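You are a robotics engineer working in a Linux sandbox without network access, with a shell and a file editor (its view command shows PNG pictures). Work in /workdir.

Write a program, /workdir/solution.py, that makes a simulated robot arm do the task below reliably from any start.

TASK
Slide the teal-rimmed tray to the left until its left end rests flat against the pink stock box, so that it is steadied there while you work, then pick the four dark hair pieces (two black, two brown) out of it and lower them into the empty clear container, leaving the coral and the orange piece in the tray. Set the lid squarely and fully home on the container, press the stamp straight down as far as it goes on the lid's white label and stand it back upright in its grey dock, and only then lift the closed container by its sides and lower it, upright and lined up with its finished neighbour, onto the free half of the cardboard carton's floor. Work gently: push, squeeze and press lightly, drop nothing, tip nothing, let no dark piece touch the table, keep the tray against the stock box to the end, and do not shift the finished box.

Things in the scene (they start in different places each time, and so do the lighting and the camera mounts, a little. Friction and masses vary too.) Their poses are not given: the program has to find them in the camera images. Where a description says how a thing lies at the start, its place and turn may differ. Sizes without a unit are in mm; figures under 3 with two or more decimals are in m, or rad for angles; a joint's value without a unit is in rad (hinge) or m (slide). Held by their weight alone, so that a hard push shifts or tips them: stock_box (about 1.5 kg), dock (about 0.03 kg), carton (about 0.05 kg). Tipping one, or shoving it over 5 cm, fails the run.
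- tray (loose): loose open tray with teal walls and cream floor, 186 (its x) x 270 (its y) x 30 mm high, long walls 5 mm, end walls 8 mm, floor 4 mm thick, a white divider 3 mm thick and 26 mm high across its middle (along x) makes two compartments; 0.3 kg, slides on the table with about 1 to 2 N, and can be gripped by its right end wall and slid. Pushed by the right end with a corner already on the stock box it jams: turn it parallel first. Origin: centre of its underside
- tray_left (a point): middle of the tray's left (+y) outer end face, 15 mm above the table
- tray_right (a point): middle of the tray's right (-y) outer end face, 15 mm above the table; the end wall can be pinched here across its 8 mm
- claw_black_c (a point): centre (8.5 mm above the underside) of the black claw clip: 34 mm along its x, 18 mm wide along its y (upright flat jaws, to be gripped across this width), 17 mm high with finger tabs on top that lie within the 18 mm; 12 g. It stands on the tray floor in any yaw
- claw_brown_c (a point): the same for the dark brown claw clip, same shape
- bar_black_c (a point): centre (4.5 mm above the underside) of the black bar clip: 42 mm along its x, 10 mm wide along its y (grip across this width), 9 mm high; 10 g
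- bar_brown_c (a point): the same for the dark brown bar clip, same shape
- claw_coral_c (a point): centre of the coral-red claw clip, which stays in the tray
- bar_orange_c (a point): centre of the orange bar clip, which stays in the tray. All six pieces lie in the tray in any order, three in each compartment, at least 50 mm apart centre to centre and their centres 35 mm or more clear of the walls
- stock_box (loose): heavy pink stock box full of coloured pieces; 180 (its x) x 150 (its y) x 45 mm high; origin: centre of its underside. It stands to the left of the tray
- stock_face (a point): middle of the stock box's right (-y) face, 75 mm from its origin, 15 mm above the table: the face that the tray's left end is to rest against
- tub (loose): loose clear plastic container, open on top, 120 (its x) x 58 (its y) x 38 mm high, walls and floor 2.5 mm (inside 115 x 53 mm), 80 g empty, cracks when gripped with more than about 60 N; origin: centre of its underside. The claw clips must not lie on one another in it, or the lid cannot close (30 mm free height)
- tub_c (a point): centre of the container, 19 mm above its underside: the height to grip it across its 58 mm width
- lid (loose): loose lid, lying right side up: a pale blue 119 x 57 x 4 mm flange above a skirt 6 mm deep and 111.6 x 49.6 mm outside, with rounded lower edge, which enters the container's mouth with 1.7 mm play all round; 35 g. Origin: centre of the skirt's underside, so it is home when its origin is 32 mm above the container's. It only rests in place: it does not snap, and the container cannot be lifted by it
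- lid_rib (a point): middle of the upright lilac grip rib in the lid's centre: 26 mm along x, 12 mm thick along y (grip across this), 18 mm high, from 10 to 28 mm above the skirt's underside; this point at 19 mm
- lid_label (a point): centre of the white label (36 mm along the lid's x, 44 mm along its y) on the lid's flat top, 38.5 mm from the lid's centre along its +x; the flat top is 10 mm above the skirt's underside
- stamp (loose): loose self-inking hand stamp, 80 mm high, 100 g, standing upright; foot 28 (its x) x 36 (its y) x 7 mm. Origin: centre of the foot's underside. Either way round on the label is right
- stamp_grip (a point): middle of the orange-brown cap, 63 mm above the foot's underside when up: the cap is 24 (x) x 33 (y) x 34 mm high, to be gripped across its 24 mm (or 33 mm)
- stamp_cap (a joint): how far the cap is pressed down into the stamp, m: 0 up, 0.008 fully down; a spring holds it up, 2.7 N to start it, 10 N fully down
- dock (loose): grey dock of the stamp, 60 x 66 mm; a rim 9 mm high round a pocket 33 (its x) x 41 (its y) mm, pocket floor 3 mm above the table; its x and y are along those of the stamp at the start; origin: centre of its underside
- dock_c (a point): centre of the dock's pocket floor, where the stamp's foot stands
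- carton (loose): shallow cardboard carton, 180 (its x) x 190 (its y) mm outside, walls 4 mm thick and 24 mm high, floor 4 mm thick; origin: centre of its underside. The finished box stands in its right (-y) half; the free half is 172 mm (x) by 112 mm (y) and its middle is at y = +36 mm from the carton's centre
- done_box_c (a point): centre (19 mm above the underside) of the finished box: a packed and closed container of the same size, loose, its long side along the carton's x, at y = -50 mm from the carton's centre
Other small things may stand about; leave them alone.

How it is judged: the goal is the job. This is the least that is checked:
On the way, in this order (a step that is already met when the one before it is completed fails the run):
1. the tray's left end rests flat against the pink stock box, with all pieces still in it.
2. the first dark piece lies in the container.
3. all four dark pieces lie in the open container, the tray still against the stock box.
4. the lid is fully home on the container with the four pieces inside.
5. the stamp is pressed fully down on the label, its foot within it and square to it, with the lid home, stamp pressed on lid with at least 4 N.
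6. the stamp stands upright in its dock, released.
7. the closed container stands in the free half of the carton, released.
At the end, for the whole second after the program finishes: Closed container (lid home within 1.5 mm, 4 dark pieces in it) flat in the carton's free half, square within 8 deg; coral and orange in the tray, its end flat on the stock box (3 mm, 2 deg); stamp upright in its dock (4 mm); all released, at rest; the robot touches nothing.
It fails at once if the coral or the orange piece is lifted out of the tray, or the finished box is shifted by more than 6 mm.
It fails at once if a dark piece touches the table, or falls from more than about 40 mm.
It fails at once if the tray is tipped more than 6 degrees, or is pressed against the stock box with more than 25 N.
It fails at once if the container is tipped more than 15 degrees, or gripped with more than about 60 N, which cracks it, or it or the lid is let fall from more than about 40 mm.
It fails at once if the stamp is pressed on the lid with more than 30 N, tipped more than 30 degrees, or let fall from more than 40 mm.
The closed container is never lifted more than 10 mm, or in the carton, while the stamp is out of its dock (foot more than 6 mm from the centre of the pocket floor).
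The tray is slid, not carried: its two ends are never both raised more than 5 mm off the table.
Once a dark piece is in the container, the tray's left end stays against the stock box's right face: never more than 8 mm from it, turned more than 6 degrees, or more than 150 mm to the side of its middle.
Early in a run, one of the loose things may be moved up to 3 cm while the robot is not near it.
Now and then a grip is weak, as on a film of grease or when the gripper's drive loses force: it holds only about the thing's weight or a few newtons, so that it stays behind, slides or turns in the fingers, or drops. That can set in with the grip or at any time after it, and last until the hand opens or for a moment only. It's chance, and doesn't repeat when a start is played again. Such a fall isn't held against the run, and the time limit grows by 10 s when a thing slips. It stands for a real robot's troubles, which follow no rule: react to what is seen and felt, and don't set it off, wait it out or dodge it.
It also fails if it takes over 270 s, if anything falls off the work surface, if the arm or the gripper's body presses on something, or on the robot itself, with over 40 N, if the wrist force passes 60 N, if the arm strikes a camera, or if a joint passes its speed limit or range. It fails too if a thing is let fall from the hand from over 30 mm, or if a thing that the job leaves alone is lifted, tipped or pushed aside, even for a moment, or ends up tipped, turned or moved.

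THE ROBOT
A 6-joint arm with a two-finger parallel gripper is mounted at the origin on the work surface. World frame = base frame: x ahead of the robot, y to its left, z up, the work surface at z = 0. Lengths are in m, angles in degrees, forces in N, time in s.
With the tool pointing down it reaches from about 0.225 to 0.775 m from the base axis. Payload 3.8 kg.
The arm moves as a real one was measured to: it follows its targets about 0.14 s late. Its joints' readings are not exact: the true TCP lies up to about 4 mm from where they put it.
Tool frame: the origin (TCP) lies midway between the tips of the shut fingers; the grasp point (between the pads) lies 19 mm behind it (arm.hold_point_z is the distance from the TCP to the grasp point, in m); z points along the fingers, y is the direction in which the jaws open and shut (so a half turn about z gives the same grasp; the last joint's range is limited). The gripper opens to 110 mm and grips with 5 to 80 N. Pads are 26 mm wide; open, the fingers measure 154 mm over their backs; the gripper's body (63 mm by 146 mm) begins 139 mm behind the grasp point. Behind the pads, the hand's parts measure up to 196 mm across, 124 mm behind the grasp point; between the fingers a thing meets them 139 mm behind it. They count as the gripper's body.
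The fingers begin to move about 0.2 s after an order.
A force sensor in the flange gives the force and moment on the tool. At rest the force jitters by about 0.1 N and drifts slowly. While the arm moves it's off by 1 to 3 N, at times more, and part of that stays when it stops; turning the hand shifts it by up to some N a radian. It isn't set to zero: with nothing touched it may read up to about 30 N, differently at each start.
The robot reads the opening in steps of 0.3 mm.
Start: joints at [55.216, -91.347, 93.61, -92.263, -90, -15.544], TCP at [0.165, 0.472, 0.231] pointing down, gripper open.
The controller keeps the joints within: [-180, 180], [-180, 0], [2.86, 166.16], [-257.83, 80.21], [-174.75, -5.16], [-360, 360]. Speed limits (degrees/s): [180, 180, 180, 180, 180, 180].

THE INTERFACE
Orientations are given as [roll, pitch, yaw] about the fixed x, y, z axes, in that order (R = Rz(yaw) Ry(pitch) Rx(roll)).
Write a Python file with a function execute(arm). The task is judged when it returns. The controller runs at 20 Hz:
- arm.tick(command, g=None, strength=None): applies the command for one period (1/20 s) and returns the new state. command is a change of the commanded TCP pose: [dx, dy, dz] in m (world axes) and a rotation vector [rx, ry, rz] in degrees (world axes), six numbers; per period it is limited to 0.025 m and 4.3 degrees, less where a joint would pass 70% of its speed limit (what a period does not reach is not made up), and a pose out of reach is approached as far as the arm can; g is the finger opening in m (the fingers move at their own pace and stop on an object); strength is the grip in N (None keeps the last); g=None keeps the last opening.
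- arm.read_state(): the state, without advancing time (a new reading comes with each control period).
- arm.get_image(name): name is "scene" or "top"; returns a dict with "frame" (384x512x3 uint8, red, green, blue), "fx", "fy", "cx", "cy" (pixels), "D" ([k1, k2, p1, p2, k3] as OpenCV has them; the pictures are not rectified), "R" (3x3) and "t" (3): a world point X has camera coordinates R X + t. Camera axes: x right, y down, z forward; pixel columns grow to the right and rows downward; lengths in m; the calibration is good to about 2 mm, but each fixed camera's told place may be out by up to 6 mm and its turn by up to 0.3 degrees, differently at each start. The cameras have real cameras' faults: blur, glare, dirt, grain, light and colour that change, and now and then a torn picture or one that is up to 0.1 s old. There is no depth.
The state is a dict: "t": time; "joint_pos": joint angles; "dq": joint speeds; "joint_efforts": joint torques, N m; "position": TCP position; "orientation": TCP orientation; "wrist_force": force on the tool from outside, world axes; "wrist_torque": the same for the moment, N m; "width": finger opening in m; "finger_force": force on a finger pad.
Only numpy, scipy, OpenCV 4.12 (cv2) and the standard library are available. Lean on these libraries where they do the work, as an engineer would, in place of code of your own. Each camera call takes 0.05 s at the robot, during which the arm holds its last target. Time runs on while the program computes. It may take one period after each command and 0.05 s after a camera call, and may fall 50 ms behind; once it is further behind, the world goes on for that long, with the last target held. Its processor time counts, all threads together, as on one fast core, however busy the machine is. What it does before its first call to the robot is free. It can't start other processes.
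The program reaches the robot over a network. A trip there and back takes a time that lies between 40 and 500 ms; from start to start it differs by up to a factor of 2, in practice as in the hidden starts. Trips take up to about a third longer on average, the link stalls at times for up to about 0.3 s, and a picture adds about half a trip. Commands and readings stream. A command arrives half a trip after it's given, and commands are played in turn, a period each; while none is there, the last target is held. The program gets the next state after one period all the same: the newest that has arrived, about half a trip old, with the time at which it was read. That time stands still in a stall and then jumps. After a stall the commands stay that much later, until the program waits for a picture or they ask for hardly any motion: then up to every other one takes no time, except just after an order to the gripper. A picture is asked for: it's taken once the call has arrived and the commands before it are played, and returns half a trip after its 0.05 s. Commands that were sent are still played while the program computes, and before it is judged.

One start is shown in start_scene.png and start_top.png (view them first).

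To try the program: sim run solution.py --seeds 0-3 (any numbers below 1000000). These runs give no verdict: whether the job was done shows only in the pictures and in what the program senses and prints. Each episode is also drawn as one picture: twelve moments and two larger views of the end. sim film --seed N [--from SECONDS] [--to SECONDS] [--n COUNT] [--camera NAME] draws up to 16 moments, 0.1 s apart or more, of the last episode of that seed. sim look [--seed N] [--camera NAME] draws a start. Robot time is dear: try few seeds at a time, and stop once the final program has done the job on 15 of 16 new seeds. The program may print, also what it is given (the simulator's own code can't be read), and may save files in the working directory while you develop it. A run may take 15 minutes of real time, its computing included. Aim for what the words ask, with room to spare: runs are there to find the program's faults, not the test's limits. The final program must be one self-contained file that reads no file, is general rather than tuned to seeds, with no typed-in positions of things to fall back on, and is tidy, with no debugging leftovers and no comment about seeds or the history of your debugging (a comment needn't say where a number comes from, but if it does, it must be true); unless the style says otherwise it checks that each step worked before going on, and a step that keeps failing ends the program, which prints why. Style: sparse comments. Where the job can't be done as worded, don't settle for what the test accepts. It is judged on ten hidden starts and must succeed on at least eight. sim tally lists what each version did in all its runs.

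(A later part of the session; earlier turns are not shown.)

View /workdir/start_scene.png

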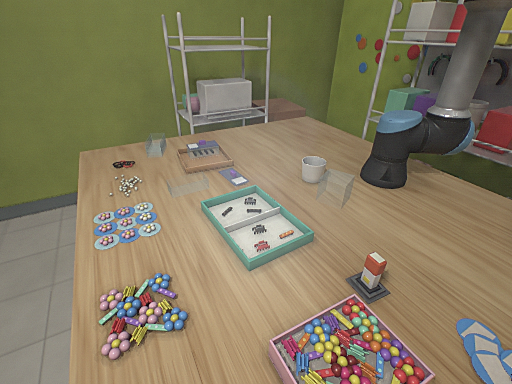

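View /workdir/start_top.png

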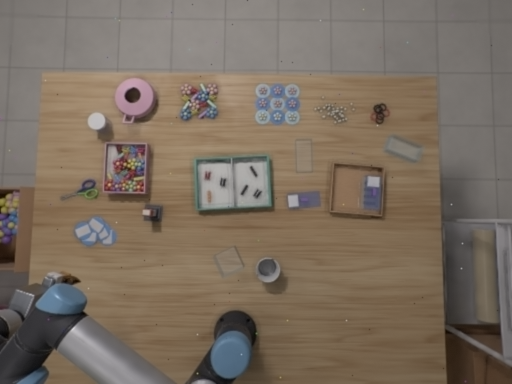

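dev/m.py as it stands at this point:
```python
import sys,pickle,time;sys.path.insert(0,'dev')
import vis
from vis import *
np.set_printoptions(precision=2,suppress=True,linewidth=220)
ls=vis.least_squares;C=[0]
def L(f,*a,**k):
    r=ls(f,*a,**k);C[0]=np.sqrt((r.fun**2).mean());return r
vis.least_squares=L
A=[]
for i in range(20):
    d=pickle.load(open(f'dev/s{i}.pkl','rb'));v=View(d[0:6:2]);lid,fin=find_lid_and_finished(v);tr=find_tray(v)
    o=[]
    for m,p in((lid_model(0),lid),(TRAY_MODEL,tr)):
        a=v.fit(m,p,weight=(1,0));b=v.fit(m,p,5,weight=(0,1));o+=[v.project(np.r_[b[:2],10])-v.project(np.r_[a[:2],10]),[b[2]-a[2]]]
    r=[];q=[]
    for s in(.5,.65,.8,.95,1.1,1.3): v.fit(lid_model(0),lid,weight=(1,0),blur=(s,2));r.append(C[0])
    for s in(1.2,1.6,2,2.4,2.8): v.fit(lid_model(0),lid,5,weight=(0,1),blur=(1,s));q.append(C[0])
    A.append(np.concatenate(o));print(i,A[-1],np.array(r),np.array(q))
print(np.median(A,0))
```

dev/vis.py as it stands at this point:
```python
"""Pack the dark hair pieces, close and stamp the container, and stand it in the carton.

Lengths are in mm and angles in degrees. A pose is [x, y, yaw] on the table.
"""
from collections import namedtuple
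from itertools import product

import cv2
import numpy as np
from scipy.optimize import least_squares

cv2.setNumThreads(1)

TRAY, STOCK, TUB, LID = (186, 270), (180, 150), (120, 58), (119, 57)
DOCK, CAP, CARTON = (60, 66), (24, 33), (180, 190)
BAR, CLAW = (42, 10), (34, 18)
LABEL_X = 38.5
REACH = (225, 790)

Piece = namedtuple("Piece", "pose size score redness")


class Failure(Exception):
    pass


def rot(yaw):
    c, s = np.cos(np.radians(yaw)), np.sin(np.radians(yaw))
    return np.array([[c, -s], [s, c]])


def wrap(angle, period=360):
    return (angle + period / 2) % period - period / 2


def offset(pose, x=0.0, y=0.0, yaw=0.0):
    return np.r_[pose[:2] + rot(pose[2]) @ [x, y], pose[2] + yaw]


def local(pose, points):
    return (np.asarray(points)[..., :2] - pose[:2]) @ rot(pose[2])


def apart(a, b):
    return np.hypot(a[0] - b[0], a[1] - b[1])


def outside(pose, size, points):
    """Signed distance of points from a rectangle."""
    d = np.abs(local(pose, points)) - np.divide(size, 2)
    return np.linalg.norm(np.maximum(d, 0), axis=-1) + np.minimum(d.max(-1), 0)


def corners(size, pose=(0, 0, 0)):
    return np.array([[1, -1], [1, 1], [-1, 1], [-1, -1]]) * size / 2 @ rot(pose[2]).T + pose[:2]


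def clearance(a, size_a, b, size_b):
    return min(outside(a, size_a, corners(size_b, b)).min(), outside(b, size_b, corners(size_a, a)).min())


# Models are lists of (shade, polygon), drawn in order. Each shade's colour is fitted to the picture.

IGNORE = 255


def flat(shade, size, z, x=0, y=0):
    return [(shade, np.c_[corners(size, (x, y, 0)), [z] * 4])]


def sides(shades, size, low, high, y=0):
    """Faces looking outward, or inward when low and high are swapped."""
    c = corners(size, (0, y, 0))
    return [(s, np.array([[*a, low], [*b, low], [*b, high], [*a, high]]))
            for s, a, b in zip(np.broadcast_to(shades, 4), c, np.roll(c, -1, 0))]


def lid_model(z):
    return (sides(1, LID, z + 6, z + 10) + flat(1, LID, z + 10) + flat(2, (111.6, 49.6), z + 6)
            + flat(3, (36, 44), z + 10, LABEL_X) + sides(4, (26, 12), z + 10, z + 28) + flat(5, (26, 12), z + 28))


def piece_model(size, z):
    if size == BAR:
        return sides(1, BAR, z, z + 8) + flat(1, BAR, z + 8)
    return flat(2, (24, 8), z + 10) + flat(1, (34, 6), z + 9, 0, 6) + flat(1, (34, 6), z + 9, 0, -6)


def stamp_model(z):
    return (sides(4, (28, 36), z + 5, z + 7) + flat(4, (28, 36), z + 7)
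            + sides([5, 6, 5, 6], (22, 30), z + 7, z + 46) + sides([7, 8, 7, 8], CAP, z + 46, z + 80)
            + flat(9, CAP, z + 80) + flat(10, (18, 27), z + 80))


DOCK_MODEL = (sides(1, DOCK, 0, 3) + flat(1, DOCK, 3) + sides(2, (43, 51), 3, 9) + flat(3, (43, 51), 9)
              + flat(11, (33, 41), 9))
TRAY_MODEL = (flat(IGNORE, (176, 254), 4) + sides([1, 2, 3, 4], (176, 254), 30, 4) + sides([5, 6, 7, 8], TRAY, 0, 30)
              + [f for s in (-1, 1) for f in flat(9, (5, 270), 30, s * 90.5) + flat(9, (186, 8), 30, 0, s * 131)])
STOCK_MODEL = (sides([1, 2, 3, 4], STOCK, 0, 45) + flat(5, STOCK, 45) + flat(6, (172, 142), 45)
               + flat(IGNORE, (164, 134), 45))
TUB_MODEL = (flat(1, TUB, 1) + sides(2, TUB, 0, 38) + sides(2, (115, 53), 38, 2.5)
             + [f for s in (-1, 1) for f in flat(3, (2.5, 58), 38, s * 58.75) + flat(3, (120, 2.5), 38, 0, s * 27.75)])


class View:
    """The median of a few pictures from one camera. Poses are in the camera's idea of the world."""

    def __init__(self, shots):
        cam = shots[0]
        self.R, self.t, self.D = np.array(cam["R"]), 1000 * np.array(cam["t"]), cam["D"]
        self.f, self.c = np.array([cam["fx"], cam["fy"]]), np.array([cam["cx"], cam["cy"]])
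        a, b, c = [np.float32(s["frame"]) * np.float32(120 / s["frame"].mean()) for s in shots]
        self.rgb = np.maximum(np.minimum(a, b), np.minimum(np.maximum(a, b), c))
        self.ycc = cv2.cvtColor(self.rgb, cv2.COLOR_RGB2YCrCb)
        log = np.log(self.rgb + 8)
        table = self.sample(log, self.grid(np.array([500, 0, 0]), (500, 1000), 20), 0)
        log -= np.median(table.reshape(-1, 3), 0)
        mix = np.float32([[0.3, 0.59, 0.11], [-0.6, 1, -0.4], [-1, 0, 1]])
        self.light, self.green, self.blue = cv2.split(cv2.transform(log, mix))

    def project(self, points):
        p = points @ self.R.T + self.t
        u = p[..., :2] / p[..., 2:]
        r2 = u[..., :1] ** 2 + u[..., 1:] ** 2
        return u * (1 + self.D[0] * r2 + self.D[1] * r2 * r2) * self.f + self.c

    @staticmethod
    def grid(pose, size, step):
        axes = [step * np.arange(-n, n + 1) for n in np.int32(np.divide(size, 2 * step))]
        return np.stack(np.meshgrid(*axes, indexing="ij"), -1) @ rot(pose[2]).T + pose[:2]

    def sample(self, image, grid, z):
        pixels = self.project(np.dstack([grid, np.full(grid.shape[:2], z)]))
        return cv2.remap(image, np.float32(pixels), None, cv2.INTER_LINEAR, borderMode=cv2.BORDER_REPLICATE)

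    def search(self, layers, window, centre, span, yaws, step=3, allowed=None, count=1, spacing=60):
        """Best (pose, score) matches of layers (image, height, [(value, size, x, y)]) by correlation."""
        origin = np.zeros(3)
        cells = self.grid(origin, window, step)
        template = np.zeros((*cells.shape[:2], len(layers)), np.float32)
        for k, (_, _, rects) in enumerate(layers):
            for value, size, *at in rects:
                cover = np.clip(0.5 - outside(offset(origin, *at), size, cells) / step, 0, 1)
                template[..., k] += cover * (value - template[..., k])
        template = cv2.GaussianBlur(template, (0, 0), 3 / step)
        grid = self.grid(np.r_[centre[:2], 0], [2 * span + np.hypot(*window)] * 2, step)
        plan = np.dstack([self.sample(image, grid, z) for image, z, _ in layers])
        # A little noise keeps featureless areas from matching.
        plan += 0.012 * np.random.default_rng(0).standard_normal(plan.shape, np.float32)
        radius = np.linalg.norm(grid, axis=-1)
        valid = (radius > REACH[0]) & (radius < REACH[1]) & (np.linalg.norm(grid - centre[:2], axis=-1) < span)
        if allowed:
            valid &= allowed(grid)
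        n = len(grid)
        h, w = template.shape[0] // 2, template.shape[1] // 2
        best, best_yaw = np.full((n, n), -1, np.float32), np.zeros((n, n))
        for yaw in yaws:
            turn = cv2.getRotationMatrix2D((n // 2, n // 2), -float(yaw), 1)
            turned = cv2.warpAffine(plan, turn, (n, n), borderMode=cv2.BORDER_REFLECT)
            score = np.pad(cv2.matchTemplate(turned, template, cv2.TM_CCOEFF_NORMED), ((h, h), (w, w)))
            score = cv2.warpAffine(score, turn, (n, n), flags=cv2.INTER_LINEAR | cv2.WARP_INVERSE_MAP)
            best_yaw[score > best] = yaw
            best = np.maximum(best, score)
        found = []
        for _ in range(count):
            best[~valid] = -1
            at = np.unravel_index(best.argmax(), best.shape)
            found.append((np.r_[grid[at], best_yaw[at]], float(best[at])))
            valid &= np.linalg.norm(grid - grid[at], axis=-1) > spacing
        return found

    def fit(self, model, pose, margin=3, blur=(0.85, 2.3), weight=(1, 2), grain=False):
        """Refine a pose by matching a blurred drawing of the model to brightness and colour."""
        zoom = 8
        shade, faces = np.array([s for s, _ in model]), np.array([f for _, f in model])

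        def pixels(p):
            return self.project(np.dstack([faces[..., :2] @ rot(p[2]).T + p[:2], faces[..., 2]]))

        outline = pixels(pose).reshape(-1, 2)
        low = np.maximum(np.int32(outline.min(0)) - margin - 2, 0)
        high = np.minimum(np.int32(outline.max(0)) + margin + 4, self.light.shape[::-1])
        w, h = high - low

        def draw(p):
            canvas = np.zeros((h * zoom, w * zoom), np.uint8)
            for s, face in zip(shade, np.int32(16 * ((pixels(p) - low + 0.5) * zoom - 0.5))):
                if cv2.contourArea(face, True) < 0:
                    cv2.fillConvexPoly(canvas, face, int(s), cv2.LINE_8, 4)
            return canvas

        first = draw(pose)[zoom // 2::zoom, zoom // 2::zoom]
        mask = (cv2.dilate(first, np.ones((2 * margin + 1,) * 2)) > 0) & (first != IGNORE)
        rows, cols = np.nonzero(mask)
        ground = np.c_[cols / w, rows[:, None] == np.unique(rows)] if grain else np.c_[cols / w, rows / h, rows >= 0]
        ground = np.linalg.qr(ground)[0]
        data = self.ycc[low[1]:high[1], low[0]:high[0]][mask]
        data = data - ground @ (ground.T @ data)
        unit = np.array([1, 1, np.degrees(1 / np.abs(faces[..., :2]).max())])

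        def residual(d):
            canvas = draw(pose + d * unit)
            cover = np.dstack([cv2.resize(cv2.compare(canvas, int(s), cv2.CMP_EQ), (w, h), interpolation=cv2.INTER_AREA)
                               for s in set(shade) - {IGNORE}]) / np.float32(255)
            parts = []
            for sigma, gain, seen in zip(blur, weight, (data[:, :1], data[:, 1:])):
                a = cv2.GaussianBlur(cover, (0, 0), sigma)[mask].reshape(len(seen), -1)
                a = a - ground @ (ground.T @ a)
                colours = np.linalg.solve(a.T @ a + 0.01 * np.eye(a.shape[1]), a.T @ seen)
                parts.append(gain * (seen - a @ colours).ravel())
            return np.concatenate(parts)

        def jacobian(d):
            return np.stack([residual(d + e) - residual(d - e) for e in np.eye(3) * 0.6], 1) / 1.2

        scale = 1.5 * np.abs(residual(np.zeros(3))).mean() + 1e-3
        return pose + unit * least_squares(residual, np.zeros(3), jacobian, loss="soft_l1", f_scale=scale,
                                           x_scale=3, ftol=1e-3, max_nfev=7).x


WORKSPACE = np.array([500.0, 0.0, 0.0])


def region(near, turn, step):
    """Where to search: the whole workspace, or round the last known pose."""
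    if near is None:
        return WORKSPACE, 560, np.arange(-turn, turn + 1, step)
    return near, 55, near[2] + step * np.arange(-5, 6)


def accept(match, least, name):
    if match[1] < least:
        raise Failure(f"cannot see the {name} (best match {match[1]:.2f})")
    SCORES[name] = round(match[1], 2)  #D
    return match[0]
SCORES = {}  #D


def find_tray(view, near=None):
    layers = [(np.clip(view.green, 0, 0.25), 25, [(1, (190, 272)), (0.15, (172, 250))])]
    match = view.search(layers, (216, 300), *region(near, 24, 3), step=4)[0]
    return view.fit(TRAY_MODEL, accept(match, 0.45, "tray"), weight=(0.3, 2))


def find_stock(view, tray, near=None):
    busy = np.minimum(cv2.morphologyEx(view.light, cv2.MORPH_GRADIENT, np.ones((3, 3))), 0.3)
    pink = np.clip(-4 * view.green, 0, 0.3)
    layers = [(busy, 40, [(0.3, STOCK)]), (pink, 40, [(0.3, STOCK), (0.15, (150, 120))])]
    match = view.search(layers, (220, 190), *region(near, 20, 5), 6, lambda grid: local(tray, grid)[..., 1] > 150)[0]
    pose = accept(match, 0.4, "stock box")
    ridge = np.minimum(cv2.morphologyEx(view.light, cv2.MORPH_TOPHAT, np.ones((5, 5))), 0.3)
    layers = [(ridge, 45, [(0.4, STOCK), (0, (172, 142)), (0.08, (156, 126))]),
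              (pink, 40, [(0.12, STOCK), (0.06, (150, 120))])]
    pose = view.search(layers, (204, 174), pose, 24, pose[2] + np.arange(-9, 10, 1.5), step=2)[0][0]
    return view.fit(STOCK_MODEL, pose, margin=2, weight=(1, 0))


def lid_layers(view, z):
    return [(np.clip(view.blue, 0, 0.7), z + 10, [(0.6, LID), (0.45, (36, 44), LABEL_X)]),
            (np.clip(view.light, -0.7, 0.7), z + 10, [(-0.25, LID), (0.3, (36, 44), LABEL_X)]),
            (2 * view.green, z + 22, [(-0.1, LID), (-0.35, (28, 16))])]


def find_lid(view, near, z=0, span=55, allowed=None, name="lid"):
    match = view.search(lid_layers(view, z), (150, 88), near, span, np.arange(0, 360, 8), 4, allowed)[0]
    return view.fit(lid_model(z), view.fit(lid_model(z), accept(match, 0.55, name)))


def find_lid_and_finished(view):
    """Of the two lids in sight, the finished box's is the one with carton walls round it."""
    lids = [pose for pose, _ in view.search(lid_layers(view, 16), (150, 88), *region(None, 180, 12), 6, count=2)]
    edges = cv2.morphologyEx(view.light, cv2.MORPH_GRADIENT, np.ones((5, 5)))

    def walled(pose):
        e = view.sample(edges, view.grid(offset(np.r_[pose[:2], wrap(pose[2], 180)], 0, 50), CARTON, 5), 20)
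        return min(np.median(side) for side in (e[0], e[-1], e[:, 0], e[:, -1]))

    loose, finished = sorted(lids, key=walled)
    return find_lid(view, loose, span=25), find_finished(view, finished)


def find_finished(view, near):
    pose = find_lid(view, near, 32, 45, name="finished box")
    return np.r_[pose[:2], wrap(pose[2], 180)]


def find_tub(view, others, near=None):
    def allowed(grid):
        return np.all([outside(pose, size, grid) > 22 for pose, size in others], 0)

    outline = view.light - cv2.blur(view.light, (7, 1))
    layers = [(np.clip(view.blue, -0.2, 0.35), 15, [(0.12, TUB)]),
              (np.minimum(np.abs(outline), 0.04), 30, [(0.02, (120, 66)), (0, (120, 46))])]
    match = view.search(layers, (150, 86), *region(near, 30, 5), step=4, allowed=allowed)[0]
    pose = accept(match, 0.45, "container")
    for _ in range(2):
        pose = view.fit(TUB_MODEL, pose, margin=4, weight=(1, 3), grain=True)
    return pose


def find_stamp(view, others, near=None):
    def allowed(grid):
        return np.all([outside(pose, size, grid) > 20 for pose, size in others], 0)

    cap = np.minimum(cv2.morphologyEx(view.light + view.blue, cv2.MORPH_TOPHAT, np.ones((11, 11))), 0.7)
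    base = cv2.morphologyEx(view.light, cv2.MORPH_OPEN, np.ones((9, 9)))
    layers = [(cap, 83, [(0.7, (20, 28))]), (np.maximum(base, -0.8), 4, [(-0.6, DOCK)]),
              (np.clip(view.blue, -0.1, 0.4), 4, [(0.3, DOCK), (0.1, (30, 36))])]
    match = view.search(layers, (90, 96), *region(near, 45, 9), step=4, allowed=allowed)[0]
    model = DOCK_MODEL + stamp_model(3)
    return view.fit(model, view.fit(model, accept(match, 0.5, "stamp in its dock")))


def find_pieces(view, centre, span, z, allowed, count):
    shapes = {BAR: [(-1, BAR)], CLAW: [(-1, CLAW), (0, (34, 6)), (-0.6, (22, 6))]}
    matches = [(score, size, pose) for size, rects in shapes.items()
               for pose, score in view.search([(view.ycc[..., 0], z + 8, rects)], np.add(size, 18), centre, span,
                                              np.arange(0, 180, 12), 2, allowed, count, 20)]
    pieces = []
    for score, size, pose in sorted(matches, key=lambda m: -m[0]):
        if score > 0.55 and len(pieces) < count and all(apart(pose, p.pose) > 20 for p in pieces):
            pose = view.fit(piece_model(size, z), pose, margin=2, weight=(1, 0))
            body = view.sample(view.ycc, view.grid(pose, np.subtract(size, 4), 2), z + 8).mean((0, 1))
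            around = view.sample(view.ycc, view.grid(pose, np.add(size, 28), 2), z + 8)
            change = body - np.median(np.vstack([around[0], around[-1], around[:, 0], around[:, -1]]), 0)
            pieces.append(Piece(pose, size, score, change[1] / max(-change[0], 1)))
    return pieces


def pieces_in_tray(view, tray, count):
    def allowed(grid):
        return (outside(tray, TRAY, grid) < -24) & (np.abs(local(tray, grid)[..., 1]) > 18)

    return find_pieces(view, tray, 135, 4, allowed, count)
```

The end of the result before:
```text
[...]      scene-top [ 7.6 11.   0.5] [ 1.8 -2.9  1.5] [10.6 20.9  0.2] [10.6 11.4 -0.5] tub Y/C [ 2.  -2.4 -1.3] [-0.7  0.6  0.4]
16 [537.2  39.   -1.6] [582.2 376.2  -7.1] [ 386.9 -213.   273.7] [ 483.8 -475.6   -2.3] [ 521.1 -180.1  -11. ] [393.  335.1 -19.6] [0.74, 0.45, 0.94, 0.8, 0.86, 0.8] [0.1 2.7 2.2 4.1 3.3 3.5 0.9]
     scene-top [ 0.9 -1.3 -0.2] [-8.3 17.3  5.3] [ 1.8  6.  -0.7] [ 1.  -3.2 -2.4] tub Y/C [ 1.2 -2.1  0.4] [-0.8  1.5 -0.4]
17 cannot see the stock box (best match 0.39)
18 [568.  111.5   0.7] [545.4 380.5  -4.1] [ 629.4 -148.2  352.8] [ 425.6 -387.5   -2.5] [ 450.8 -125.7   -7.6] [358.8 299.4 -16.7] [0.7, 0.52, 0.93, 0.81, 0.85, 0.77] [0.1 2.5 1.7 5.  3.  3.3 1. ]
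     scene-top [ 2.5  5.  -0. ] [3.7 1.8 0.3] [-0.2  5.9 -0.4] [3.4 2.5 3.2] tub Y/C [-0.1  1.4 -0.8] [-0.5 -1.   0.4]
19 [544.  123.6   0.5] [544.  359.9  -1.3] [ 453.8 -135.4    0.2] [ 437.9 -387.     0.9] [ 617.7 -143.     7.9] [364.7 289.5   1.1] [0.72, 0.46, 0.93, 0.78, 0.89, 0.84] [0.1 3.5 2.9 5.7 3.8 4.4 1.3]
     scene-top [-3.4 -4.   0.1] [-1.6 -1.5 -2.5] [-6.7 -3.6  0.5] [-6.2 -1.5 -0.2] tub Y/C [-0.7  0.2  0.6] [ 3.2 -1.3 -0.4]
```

```bash
cd /workdir; sed -i 's/blur=(0.85, 2.3)/blur=(0.65, 2.2)/; s/accept(match, 0.4, "stock box")/accept(match, 0.25, "stock box")/' dev/vis.py; cat > dev/m.py <<'E'
import sys,pickle,time;sys.path.insert(0,'dev')
from vis import *
np.set_printoptions(precision=2,suppress=True,linewidth=220)
A=[];B=[]
for i in range(20):
    d=pickle.load(open(f'dev/s{i}.pkl','rb'));v=View(d[0:6:2]);s=View(d[1:6:2]);lid,fin=find_lid_and_finished(v);tr=find_tray(v);st=find_stock(v,tr)
    tub=find_tub(v,[(tr,TRAY),(st,STOCK),(lid,LID),(offset(fin,0,50),CARTON)])
    tub=v.fit(TUB_MODEL,tub,5,weight=(0,1),grain=True)
    g=v.grid(tub,(170,110),.6)[::-1,::-1];o=v.sample(v.ycc,g,38);o-=np.median(o,(0,1))
    b=v.sample(v.blue,g,38);b-=np.median(b)
    m=np.abs(outside(tub,(130,68),g))<.3
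    A.append(np.hstack([np.where(m,255,np.clip(k,0,255)) for k in(128+o[...,0]*7,90+b*900)]).astype('u1'))
    g=v.grid(st,(230,200),1)[::-1,::-1];m=np.abs(outside(st,(190,160),g))<.5
    B.append(np.hstack([np.where(m[...,None],255,np.clip(w.sample(w.rgb,g,45)*k,0,255)) for w,k in((v,1.2),(s,.9))]).astype('u1')[...,::-1])
cv2.imwrite('dev/a.png',np.vstack([np.hstack(A[k:k+5]) for k in range(0,20,5)]))
cv2.imwrite('dev/b.png',np.vstack([np.hstack(B[k:k+4]) for k in range(0,20,4)]))
E
export OMP_NUM_THREADS=1 OPENBLAS_NUM_THREADS=1; python3 dev/m.py
```

View /workdir/dev/a.png

View /workdir/dev/b.png

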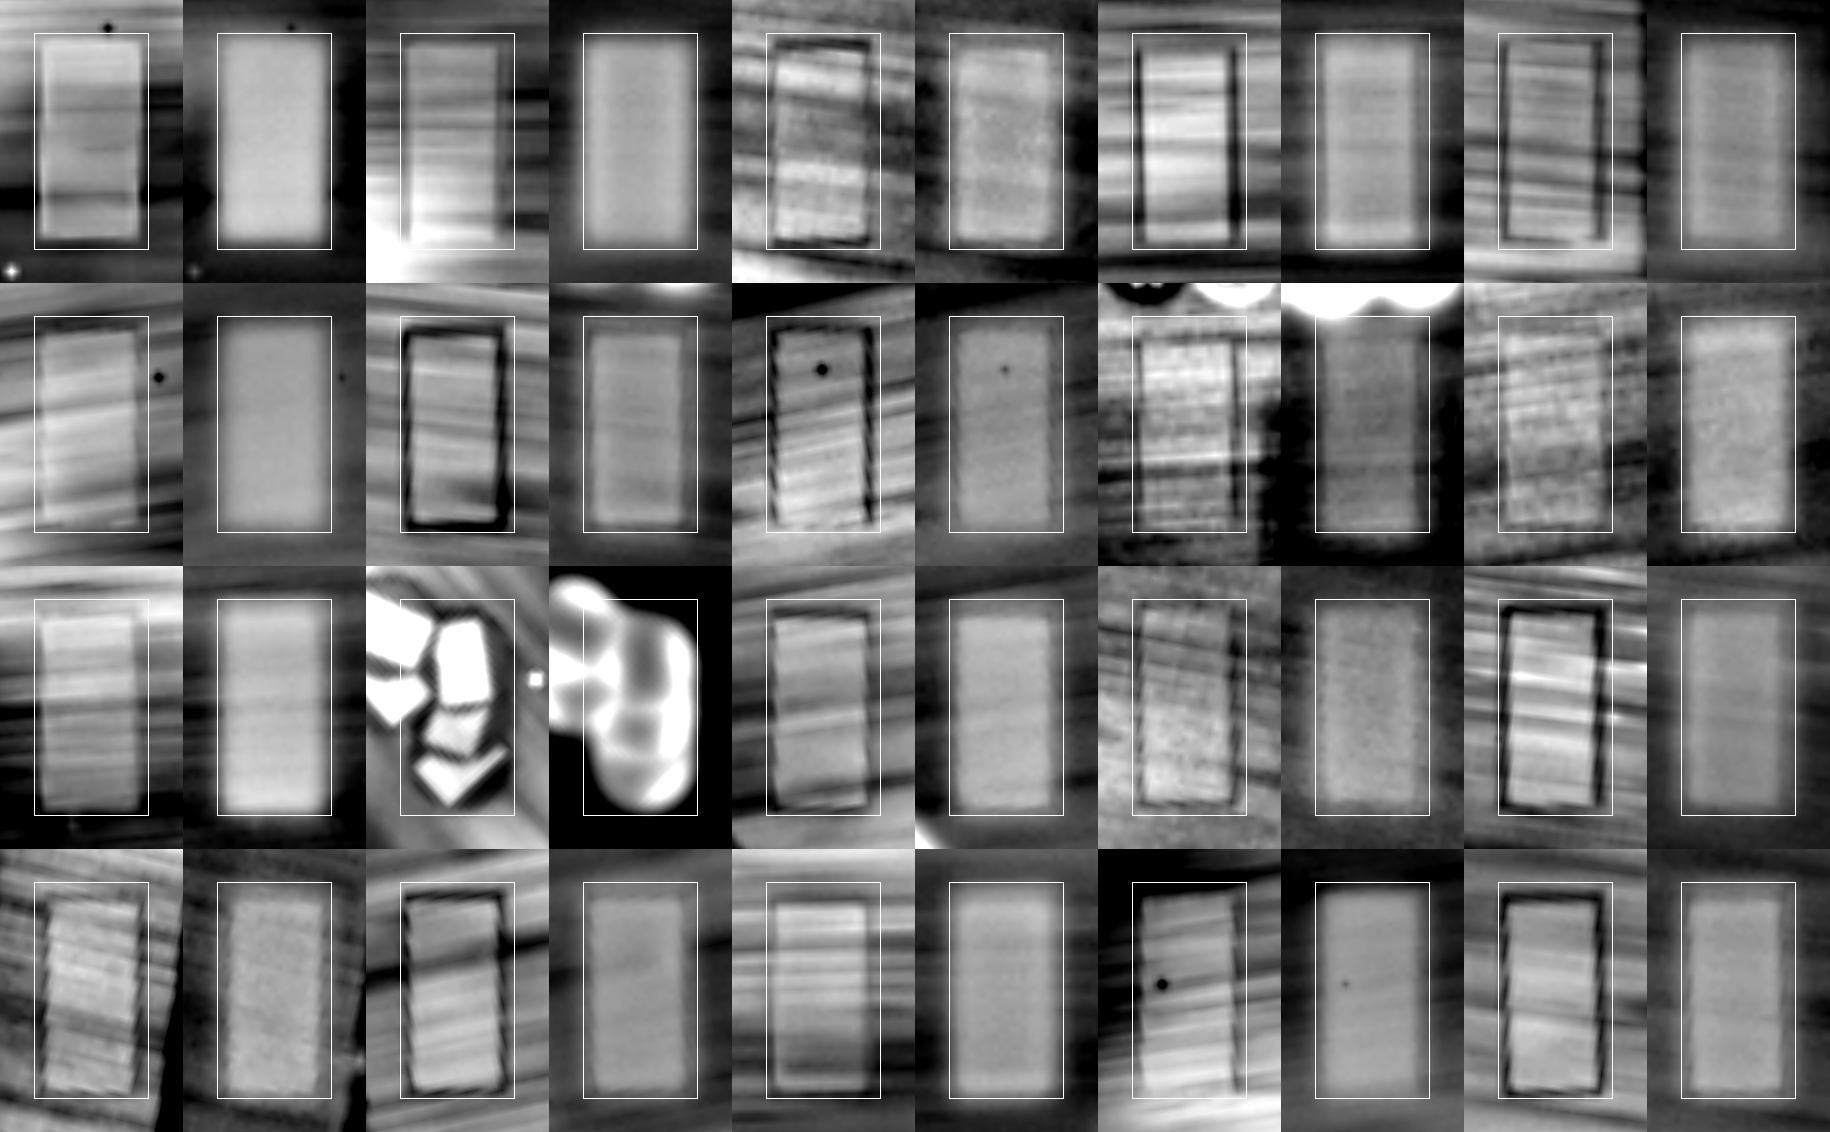

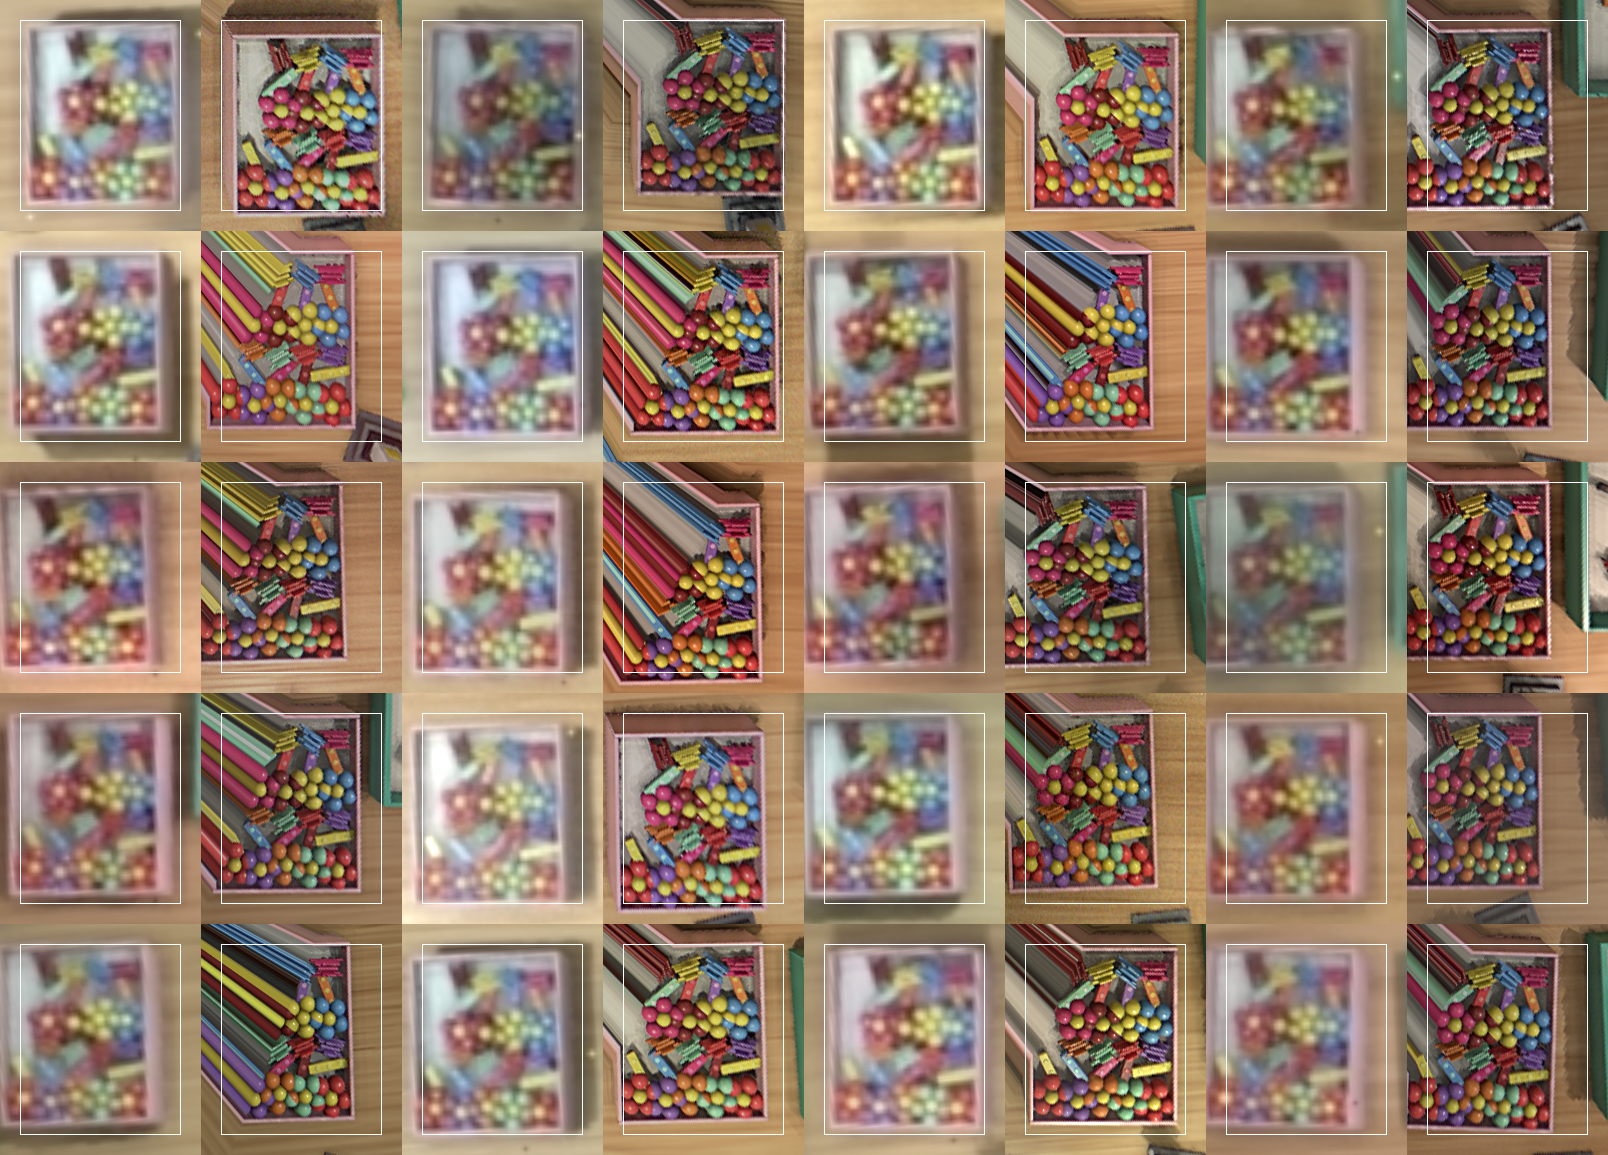

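```bash
cd /workdir; python3 - <<'E'
s=open('dev/vis.py').read()
a=s.index("    ridge = np.minimum(cv2.morph");b=s.index("def lid_layers")
s=s[:a]+'''
    def rim(yaw):
        """Score and pose of the best two pairs of unbroken bright lines at this yaw."""
        turned = offset(pose, yaw=yaw)
        plan = view.sample(view.light, view.grid(turned, np.add(STOCK, 90), 1), 45)
        total, shift = 0, []
        for image, side in ((plan[:, 65:-65:3], STOCK[0]), (plan.T[:, 65:-65:3], STOCK[1])):
            up, down = (np.percentile(image - np.roll(image, k, 0), 30, axis=1) for k in (-5, 5))
            first = np.minimum(up, 0.25) + np.minimum(down, 0.08)
            second = np.minimum(down, 0.25) + np.minimum(up, 0.08)
            pairs = np.convolve(first[:3 - side] + second[side - 3:], np.ones(3), "same")[5:-5]
            total += pairs.max()
            shift.append(pairs.argmax() - (len(pairs) - 1) / 2)
        return total, offset(turned, *shift)

    pose = max((rim(yaw) for yaw in np.arange(-10, 10.1, 0.8)), key=lambda r: r[0])[1]
    return view.fit(STOCK_MODEL, pose, margin=1, weight=(1, 0))


'''+s[b:]
a=s.index("STOCK_MODEL =");b=s.index("class View")
s=s[:a]+'''STOCK_MODEL = (flat(6, (174, 144), 45) + sides([7, 8, 9, 10], (174, 144), 45, 25) + sides([1, 2, 3, 4], STOCK, 0, 45)
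               + ring(5, STOCK, (3, 3), 45) + flat(IGNORE, (164, 134), 45))
TUB_WALLS = sides([2, 3, 4, 5], TUB, 0, 38) + sides([4, 5, 2, 3], (115, 53), 38, 0) + ring(6, TUB, (2.5, 2.5), 38)
TUB_FLOOR = flat(1, TUB, 2.5)


'''+s[b:]
s=s.replace("+ [f for s in (-1, 1) for f in flat(9, (5, 270), 30, s * 90.5) + flat(9, (186, 8), 30, 0, s * 131)])","+ ring(9, TRAY, (5, 8), 30))")
s=s.replace("def lid_model(z):",'''def ring(shade, size, wall, z):
    x, y = np.subtract(size, wall) / 2
    return [f for s in (-1, 1)
            for f in flat(shade, (wall[0], size[1]), z, s * x) + flat(shade, (size[0], wall[1]), z, 0, s * y)]


def lid_model(z):''')
a=s.index("    def fit(");b=s.index("        def jacobian")
s=s[:a]+'''    def fit(self, model, pose, margin=3, blur=(0.65, 2.2), weight=(1, 2), beneath=()):
        """Refine a pose by matching a blurred drawing of the model to brightness and colour.

        With `beneath` the model is clear: those faces and the wood's grain show through it.
        """
        zoom = 8
        shade, faces = (np.array(column) for column in zip(*model, *beneath))
        sheets = [slice(len(model))] + [slice(len(model), None)] * bool(beneath)

        def pixels(p):
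            return self.project(np.dstack([faces[..., :2] @ rot(p[2]).T + p[:2], faces[..., 2]]))

        outline = pixels(pose).reshape(-1, 2)
        low = np.maximum(np.int32(outline.min(0)) - margin - 2, 0)
        high = np.minimum(np.int32(outline.max(0)) + margin + 4, self.light.shape[::-1])
        w, h = high - low

        def draw(p, sheet):
            canvas = np.zeros((h * zoom, w * zoom), np.uint8)
            for s, face in zip(shade[sheet], np.int32(16 * ((pixels(p)[sheet] - low + 0.5) * zoom - 0.5))):
                if cv2.contourArea(face, True) < 0:
                    cv2.fillConvexPoly(canvas, face, int(s), cv2.LINE_8, 4)
            return canvas

        def covers(p):
            for sheet in sheets:
                canvas = draw(p, sheet)
                for s in set(shade[sheet]) - {IGNORE}:
                    yield cv2.resize(cv2.compare(canvas, int(s), cv2.CMP_EQ), (w, h), interpolation=cv2.INTER_AREA)

        first = draw(pose, slice(None))[zoom // 2::zoom, zoom // 2::zoom]
        mask = (cv2.dilate(first, np.ones((2 * margin + 1,) * 2)) > 0) & (first != IGNORE)
        rows, cols = np.nonzero(mask)
        slope = np.c_[cols / w, rows / h, rows >= 0]
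        grain = np.c_[cols / w, rows[:, None] == np.unique(rows)]
        grounds = [np.linalg.qr(g)[0] for g in (grain if beneath else slope, slope)]
        data = self.ycc[low[1]:high[1], low[0]:high[0]][mask]
        data = [d - g @ (g.T @ d) for g, d in zip(grounds, (data[:, :1], data[:, 1:]))]
        unit = np.array([1, 1, np.degrees(1 / np.abs(faces[..., :2]).max())])

        def residual(d):
            cover = np.dstack(list(covers(pose + d * unit))) / np.float32(255)
            tint = cover.sum(-1) if beneath else cover
            parts = []
            for image, sigma, gain, ground, seen in zip((cover, tint), blur, weight, grounds, data):
                if gain:
                    a = cv2.GaussianBlur(image, (0, 0), sigma)[mask].reshape(len(seen), -1)
                    a = a - ground @ (ground.T @ a)
                    colours = np.linalg.solve(a.T @ a + 0.01 * np.eye(a.shape[1]), a.T @ seen)
                    parts.append(gain * (seen - a @ colours).ravel())
            return np.concatenate(parts)

'''+s[b:]
s=s.replace("view.fit(TUB_MODEL, pose, margin=4, weight=(1, 3), grain=True)","view.fit(TUB_WALLS, pose, margin=4, weight=(1, 3), beneath=TUB_FLOOR)")
a=s.index("    outline = view.light - cv2.blur");b=s.index("    match = view.search(layers, (150, 86)")
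s=s[:a]+'''    layers = [(view.blue, 15, [(0.12, TUB)]), (0.3 * view.light, 15, []), (view.green, 15, [])]
'''+s[b:]
open('dev/vis.py','w').write(s)
E
sed -i 's/TUB_MODEL/TUB_WALLS/g; s/grain=True/beneath=TUB_FLOOR/g' dev/tv.py; sed -i '/tub=v.fit/d' dev/m.py
export OMP_NUM_THREADS=1 OPENBLAS_NUM_THREADS=1; python3 dev/m.py & python3 dev/tv.py 0 20 | grep -v '\[('; wait
```

View /workdir/dev/b.png

```text
0 [638.9  80.2   2.2] [494.3 339.8  -4.7] [ 609.5 -169.3  246. ] [ 440.  -479.1   -4.1] [ 412.1 -120.4   -2.7] [335.8 302.6   3.4] [0.7, 0.42, 0.93, 0.79, 0.87, 0.75] [0.2 3.8 3.7 5.2 5.  4.5 1.2]
     scene-top [-8.9 -4.4  0.4] [3.9 5.2 0.2] [-9.4 -5.2  0.3] [ 0.8 -3.9  7. ] tub Y/C [-0.4  0.2 -0.3] [ 0.4 -0.6  0.5]
1 [487.7  47.4  -0.4] [583.5 331.2   4.2] [ 572.8 -244.1  265.4] [ 404.7 -490.6   -5.2] [ 434.4 -240.    -1.5] [440.2 256.8  11.8] [0.76, 0.5, 0.92, 0.82, 0.8, 0.78] [0.2 2.9 3.9 5.7 5.  4.5 1.3]
     scene-top [ 8.1 -4.1 -0.3] [2.8 0.8 0.4] [8.9 0.1 0.3] [ 6.5 -6.8 -1.8] tub Y/C [-0.3 -1.4 -2.1] [0.1 0.8 0.6]
2 [557.2 114.6  -5.4] [547.6 373.3  -3.7] [ 446.4 -138.8    7.7] [ 483.9 -395.     4.3] [ 626.1 -128.9    8.4] [366.6 298.    2. ] [0.71, 0.48, 0.93, 0.84, 0.82, 0.85] [0.1 3.  3.  3.9 3.6 3.1 0.8]
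     scene-top [-2.2  8.   0.6] [-6.1  0.2 -0.5] [-4.1 11.4  0.3] [-4.8  2.7 -0.4] tub Y/C [ 0.2 -0.1  0.3] [-0.6 -0.1 -0.2]
3 [618.8 131.8  -3.7] [531.  385.   -3.7] [459.  -91.2 210.3] [ 375.5 -355.     4. ] [ 605.3 -238.2   -0.9] [353.4 288.3  20.6] [0.74, 0.47, 0.94, 0.76, 0.81, 0.84] [0.1 2.4 3.1 4.2 3.8 3.6 0.9]
     scene-top [2.  3.2 0.2] [0.2 2.  0.3] [ 2.  -2.6  0.4] [-2.6 -0.8  0.7] tub Y/C [-0.1  0.   0.2] [ 0.1  0.1 -0.3]
4 [617.2  23.1  -4.1] [564.3 392.2   0.8] [ 623.6 -206.8   -3.4] [ 437.9 -468.2    4.9] [ 414.2 -251.3    4.9] [424.9 272.3 -18.3] [0.75, 0.45, 0.92, 0.85, 0.79, 0.79] [0.1 3.8 3.6 5.3 4.9 4.3 1.2]
     scene-top [2.4 8.6 0.4] [ 0.5 -0.  -0. ] [-0.1  7.   0. ] [-0.4  3.8 -1. ] tub Y/C [-0.6 -0.6  0.4] [ 0.4  0.7 -0.2]
5 [630.6 121.1  -5.4] [529.3 388.2  -2.3] [ 578.3 -255.3   -2.2] [ 378.  -383.1    5.4] [443.3 -85.8  -8.6] [327.3 299.2  -1.5] [0.75, 0.5, 0.94, 0.84, 0.85, 0.76] [0.1 2.7 2.9 4.  3.6 3.2 0.7]
     scene-top [3.5 1.1 0.4] [1.9 0.6 0.4] [ 4.9 -3.3  0.3] [-0.1 -3.   1.5] tub Y/C [-0.7  2.3 -1.6] [-0.1 -0.4  0.3]
6 [565.4  15.4   3.7] [585.4 385.4  -2.1] [ 419.3 -173.6  332.4] [ 341.2 -468.9   -1.6] [ 654.9 -189.     7.6] [384.  332.8 -21.6] [0.78, 0.5, 0.93, 0.88, 0.82, 0.79] [0.1 2.4 3.4 4.2 3.6 3.3 0.8]
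     scene-top [ 0.9  3.7 -0.1] [-1.6  0.2 -0.2] [-2.9  4.6  0.8] [-2.2  3.7  2.5] tub Y/C [ 0.4 -0.3  0.1] [-0.6  0.5 -0.3]
7 [568.  104.8  -1.2] [543.4 381.6   2.2] [ 639.2 -136.6  351.1] [ 461.7 -400.5   -2.8] [ 442.6 -136.6  -10.3] [357.6 284.2  -7.8] [0.76, 0.45, 0.93, 0.78, 0.8, 0.85] [0.1 2.2 3.3 4.  4.  4.3 1.1]
     scene-top [ 0.6  2.  -0.4] [ 3.6 -0.4  0.9] [2.5 2.4 0. ] [ 4.9  1.8 -0.7] tub Y/C [ 0.  0. -0.] [-0.2 -0.4  0.6]
8 [462.8  11.3  -1.4] [569.9 384.9  -0.9] [ 383.  -233.7  290.6] [ 581.6 -367.8   -5.3] [ 669.4 -168.    -3.1] [338.4 341.2 -15.1] [0.76, 0.46, 0.9, 0.81, 0.64, 0.8] [0.1 2.6 2.9 4.9 3.9 3.3 0.9]
     scene-top [ 4.8  2.3 -0.2] [ 2.1  0.4 -0.1] [ 5.7  2.1 -0.9] [5.1 3.3 3.4] tub Y/C [1.1 0.1 0.1] [ 3.3 -0.5  0.2]
9 [651.5  96.    4.8] [587.6 402.1   2.3] [ 405.9 -237.9  194.5] [ 539.1 -460.3    2.1] [ 602.9 -132.3   -8.9] [367.8 370.4 -10.6] [0.76, 0.44, 0.9, 0.81, 0.83, 0.7] [0.1 3.2 2.9 3.9 3.5 3.5 0.8]
     scene-top [-8.9  2.8  0.1] [-0.3  1.4  0.1] [-7.5  5.2  1.1] [-11.6  -0.5  -3.6] tub Y/C [-0.4  0.  -0.1] [ 0.3 -0.2  0.2]
10 [551.5  98.5   3.6] [568.5 368.6  -3.4] [ 430.2 -150.7   -3.8] [ 493.4 -384.4    3.7] [ 626.4 -130.9   -2.7] [360.  282.5  -4. ] [0.75, 0.46, 0.87, 0.8, 0.83, 0.79] [0.1 3.  3.5 4.2 3.9 3.  0.8]
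     scene-top [-0.1  4.2  0.3] [0.4 3.9 0.2] [0.8 4.3 0.3] [-0.5  3.3 -1.1] tub Y/C [-3.6  0.6  0.7] [ 1.1 -0.5 -0.2]
11 [531.7 127.1  -4. ] [527.1 373.7  -4.4] [ 602.6 -154.4   -3.6] [ 456.3 -394.6   -5.7] [344.3 488.6  52.9] [351.9 309.5  -6.9] [0.72, 0.36, 0.88, 0.67, 0.65, 0.87] [0.1 3.1 2.9 3.7 4.6 3.2 0.8]
     scene-top [ 2.6 -5.4  0. ] [ 5.7 -0.2  0.6] [5.9 0.5 0.5] [ 6.  -2.4  0. ] tub Y/C [  3.2  -2.8 -11.3] [-0.4  0.4  1.1]
12 [637.2 133.4  -4.9] [571.8 377.1  -2.9] [460.5 -65.4 214.9] [ 513.6 -446.7    6.1] [ 576.2 -133.4   -8.5] [307.9 318.1   8.6] [0.74, 0.46, 0.93, 0.76, 0.87, 0.84] [0.1 3.1 3.1 4.2 3.9 3.5 0.8]
     scene-top [-1.1 -3.2  0.4] [ 1.5  0.5 -0.2] [1.2 1.  0.3] [ 2.6 -0.1  1.3] tub Y/C [ 0.  -0.1 -0. ] [-0.   0.1  0. ]
13 [559.4  49.1  -5.7] [487.6 342.7  -2.1] [ 595.5 -163.2  171.9] [ 564.8 -441.7   -0.5] [ 427.1 -221.    10.6] [318.8 289.5  10.7] [0.75, 0.51, 0.93, 0.85, 0.8, 0.76] [0.1 3.3 3.  3.8 3.4 3.2 0.8]
     scene-top [-6.   0.3 -0.1] [-7.4 -2.5 -0.2] [-8.7 -3.1 -0.4] [-8.  -2.   1.3] tub Y/C [-0.7 -1.   0.2] [ 1.3  0.8 -0.2]
14 [470.5  24.    2.6] [567.4 372.9   3.5] [ 376.4 -216.3  228.6] [ 488.4 -508.5   -3.9] [ 553.4 -253.8    7.6] [393.2 265.1   8. ] [0.76, 0.47, 0.91, 0.81, 0.78, 0.82] [0.1 2.8 3.  4.  3.8 3.1 0.8]
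     scene-top [6.8 0.4 0.1] [ 3.2 -0.9 -0. ] [ 5.3  4.9 -0. ] [ 2.5 -1.9 -1.4] tub Y/C [ 0.5 -0.3 -0.1] [-1.6  0.5  0.2]
15 [559.   65.5   4. ] [516.8 362.5  -1.6] [ 387.5 -226.1   84.6] [ 588.1 -368.1    4.4] [ 584.1 -154.1   11.3] [340.8 306.   20.9] [0.71, 0.52, 0.91, 0.79, 0.86, 0.81] [0.1 3.2 2.9 4.  3.8 3.6 0.8]
     scene-top [ 7.3 11.4  0.2] [ 9.   1.3 -0.7] [10.9 21.   0.8] [10.5 11.4 -0.7] tub Y/C [-0.  -0.6 -0.5] [0.3 1.8 1.1]
16 [537.2  39.   -1.6] [591.9 401.6  -4.1] [ 386.9 -213.   273.6] [ 483.7 -475.7   -2.3] [ 521.6 -181.   -10.6] [393.2 335.1 -20.7] [0.74, 0.45, 0.94, 0.8, 0.8, 0.8] [0.1 2.5 2.6 3.9 3.6 3.4 0.9]
     scene-top [ 1.1 -1.6 -0.2] [ 1.6 -2.6 -0.2] [ 1.9  6.  -0.4] [ 0.8 -3.3 -1.3] tub Y/C [0. 0. 0.] [ 0.2  0.9 -0.6]
17 [531.8 110.8   1.2] [555.9 374.1  -1.3] [ 436.9 -140.5    9.3] [ 466.9 -392.8   -1.1] [ 620.5 -133.6   -0.8] [347.8 270.9   4.4] [0.77, 0.39, 0.93, 0.82, 0.81, 0.8] [0.1 2.8 3.1 4.  3.9 3.1 1. ]
     scene-top [11.3 -2.7  0.4] [-3.1 -4.1  0.9] [11.2 -4.5  0.4] [10.4 -5.3  0.4] tub Y/C [-0.5  0.  -1.1] [ 0. -0.  0.]
18 [568.  111.5   0.7] [546.1 380.6  -4. ] [ 629.3 -148.2  352.8] [ 425.5 -387.5   -2.5] [ 450.  -127.3   -7.4] [358.8 299.4 -17.5] [0.7, 0.52, 0.93, 0.81, 0.78, 0.77] [0.1 2.3 2.8 3.7 3.6 3.2 0.8]
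     scene-top [ 2.3  4.9 -0.1] [ 1.7  0.3 -0.2] [-0.2  6.1 -0.5] [3.4 2.4 4.1] tub Y/C [ 1.3  1.2 -0.9] [ 0.1 -0.2  0.5]
19 [543.7 123.2   0.5] [548.8 386.9  -3.8] [ 453.5 -135.4    0.2] [ 437.6 -387.     0.8] [ 623.1 -145.9    8. ] [364.7 289.3   0.9] [0.72, 0.46, 0.93, 0.78, 0.85, 0.84] [0.1 2.2 3.1 3.8 3.8 3.2 0.9]
     scene-top [-3.1 -3.6  0.2] [-4.1  0.   0. ] [-6.3 -3.5  0.5] [-6.1 -1.3  0.1] tub Y/C [ 0.2 -0.3  0.3] [-0.2  0.6 -0.5]
```

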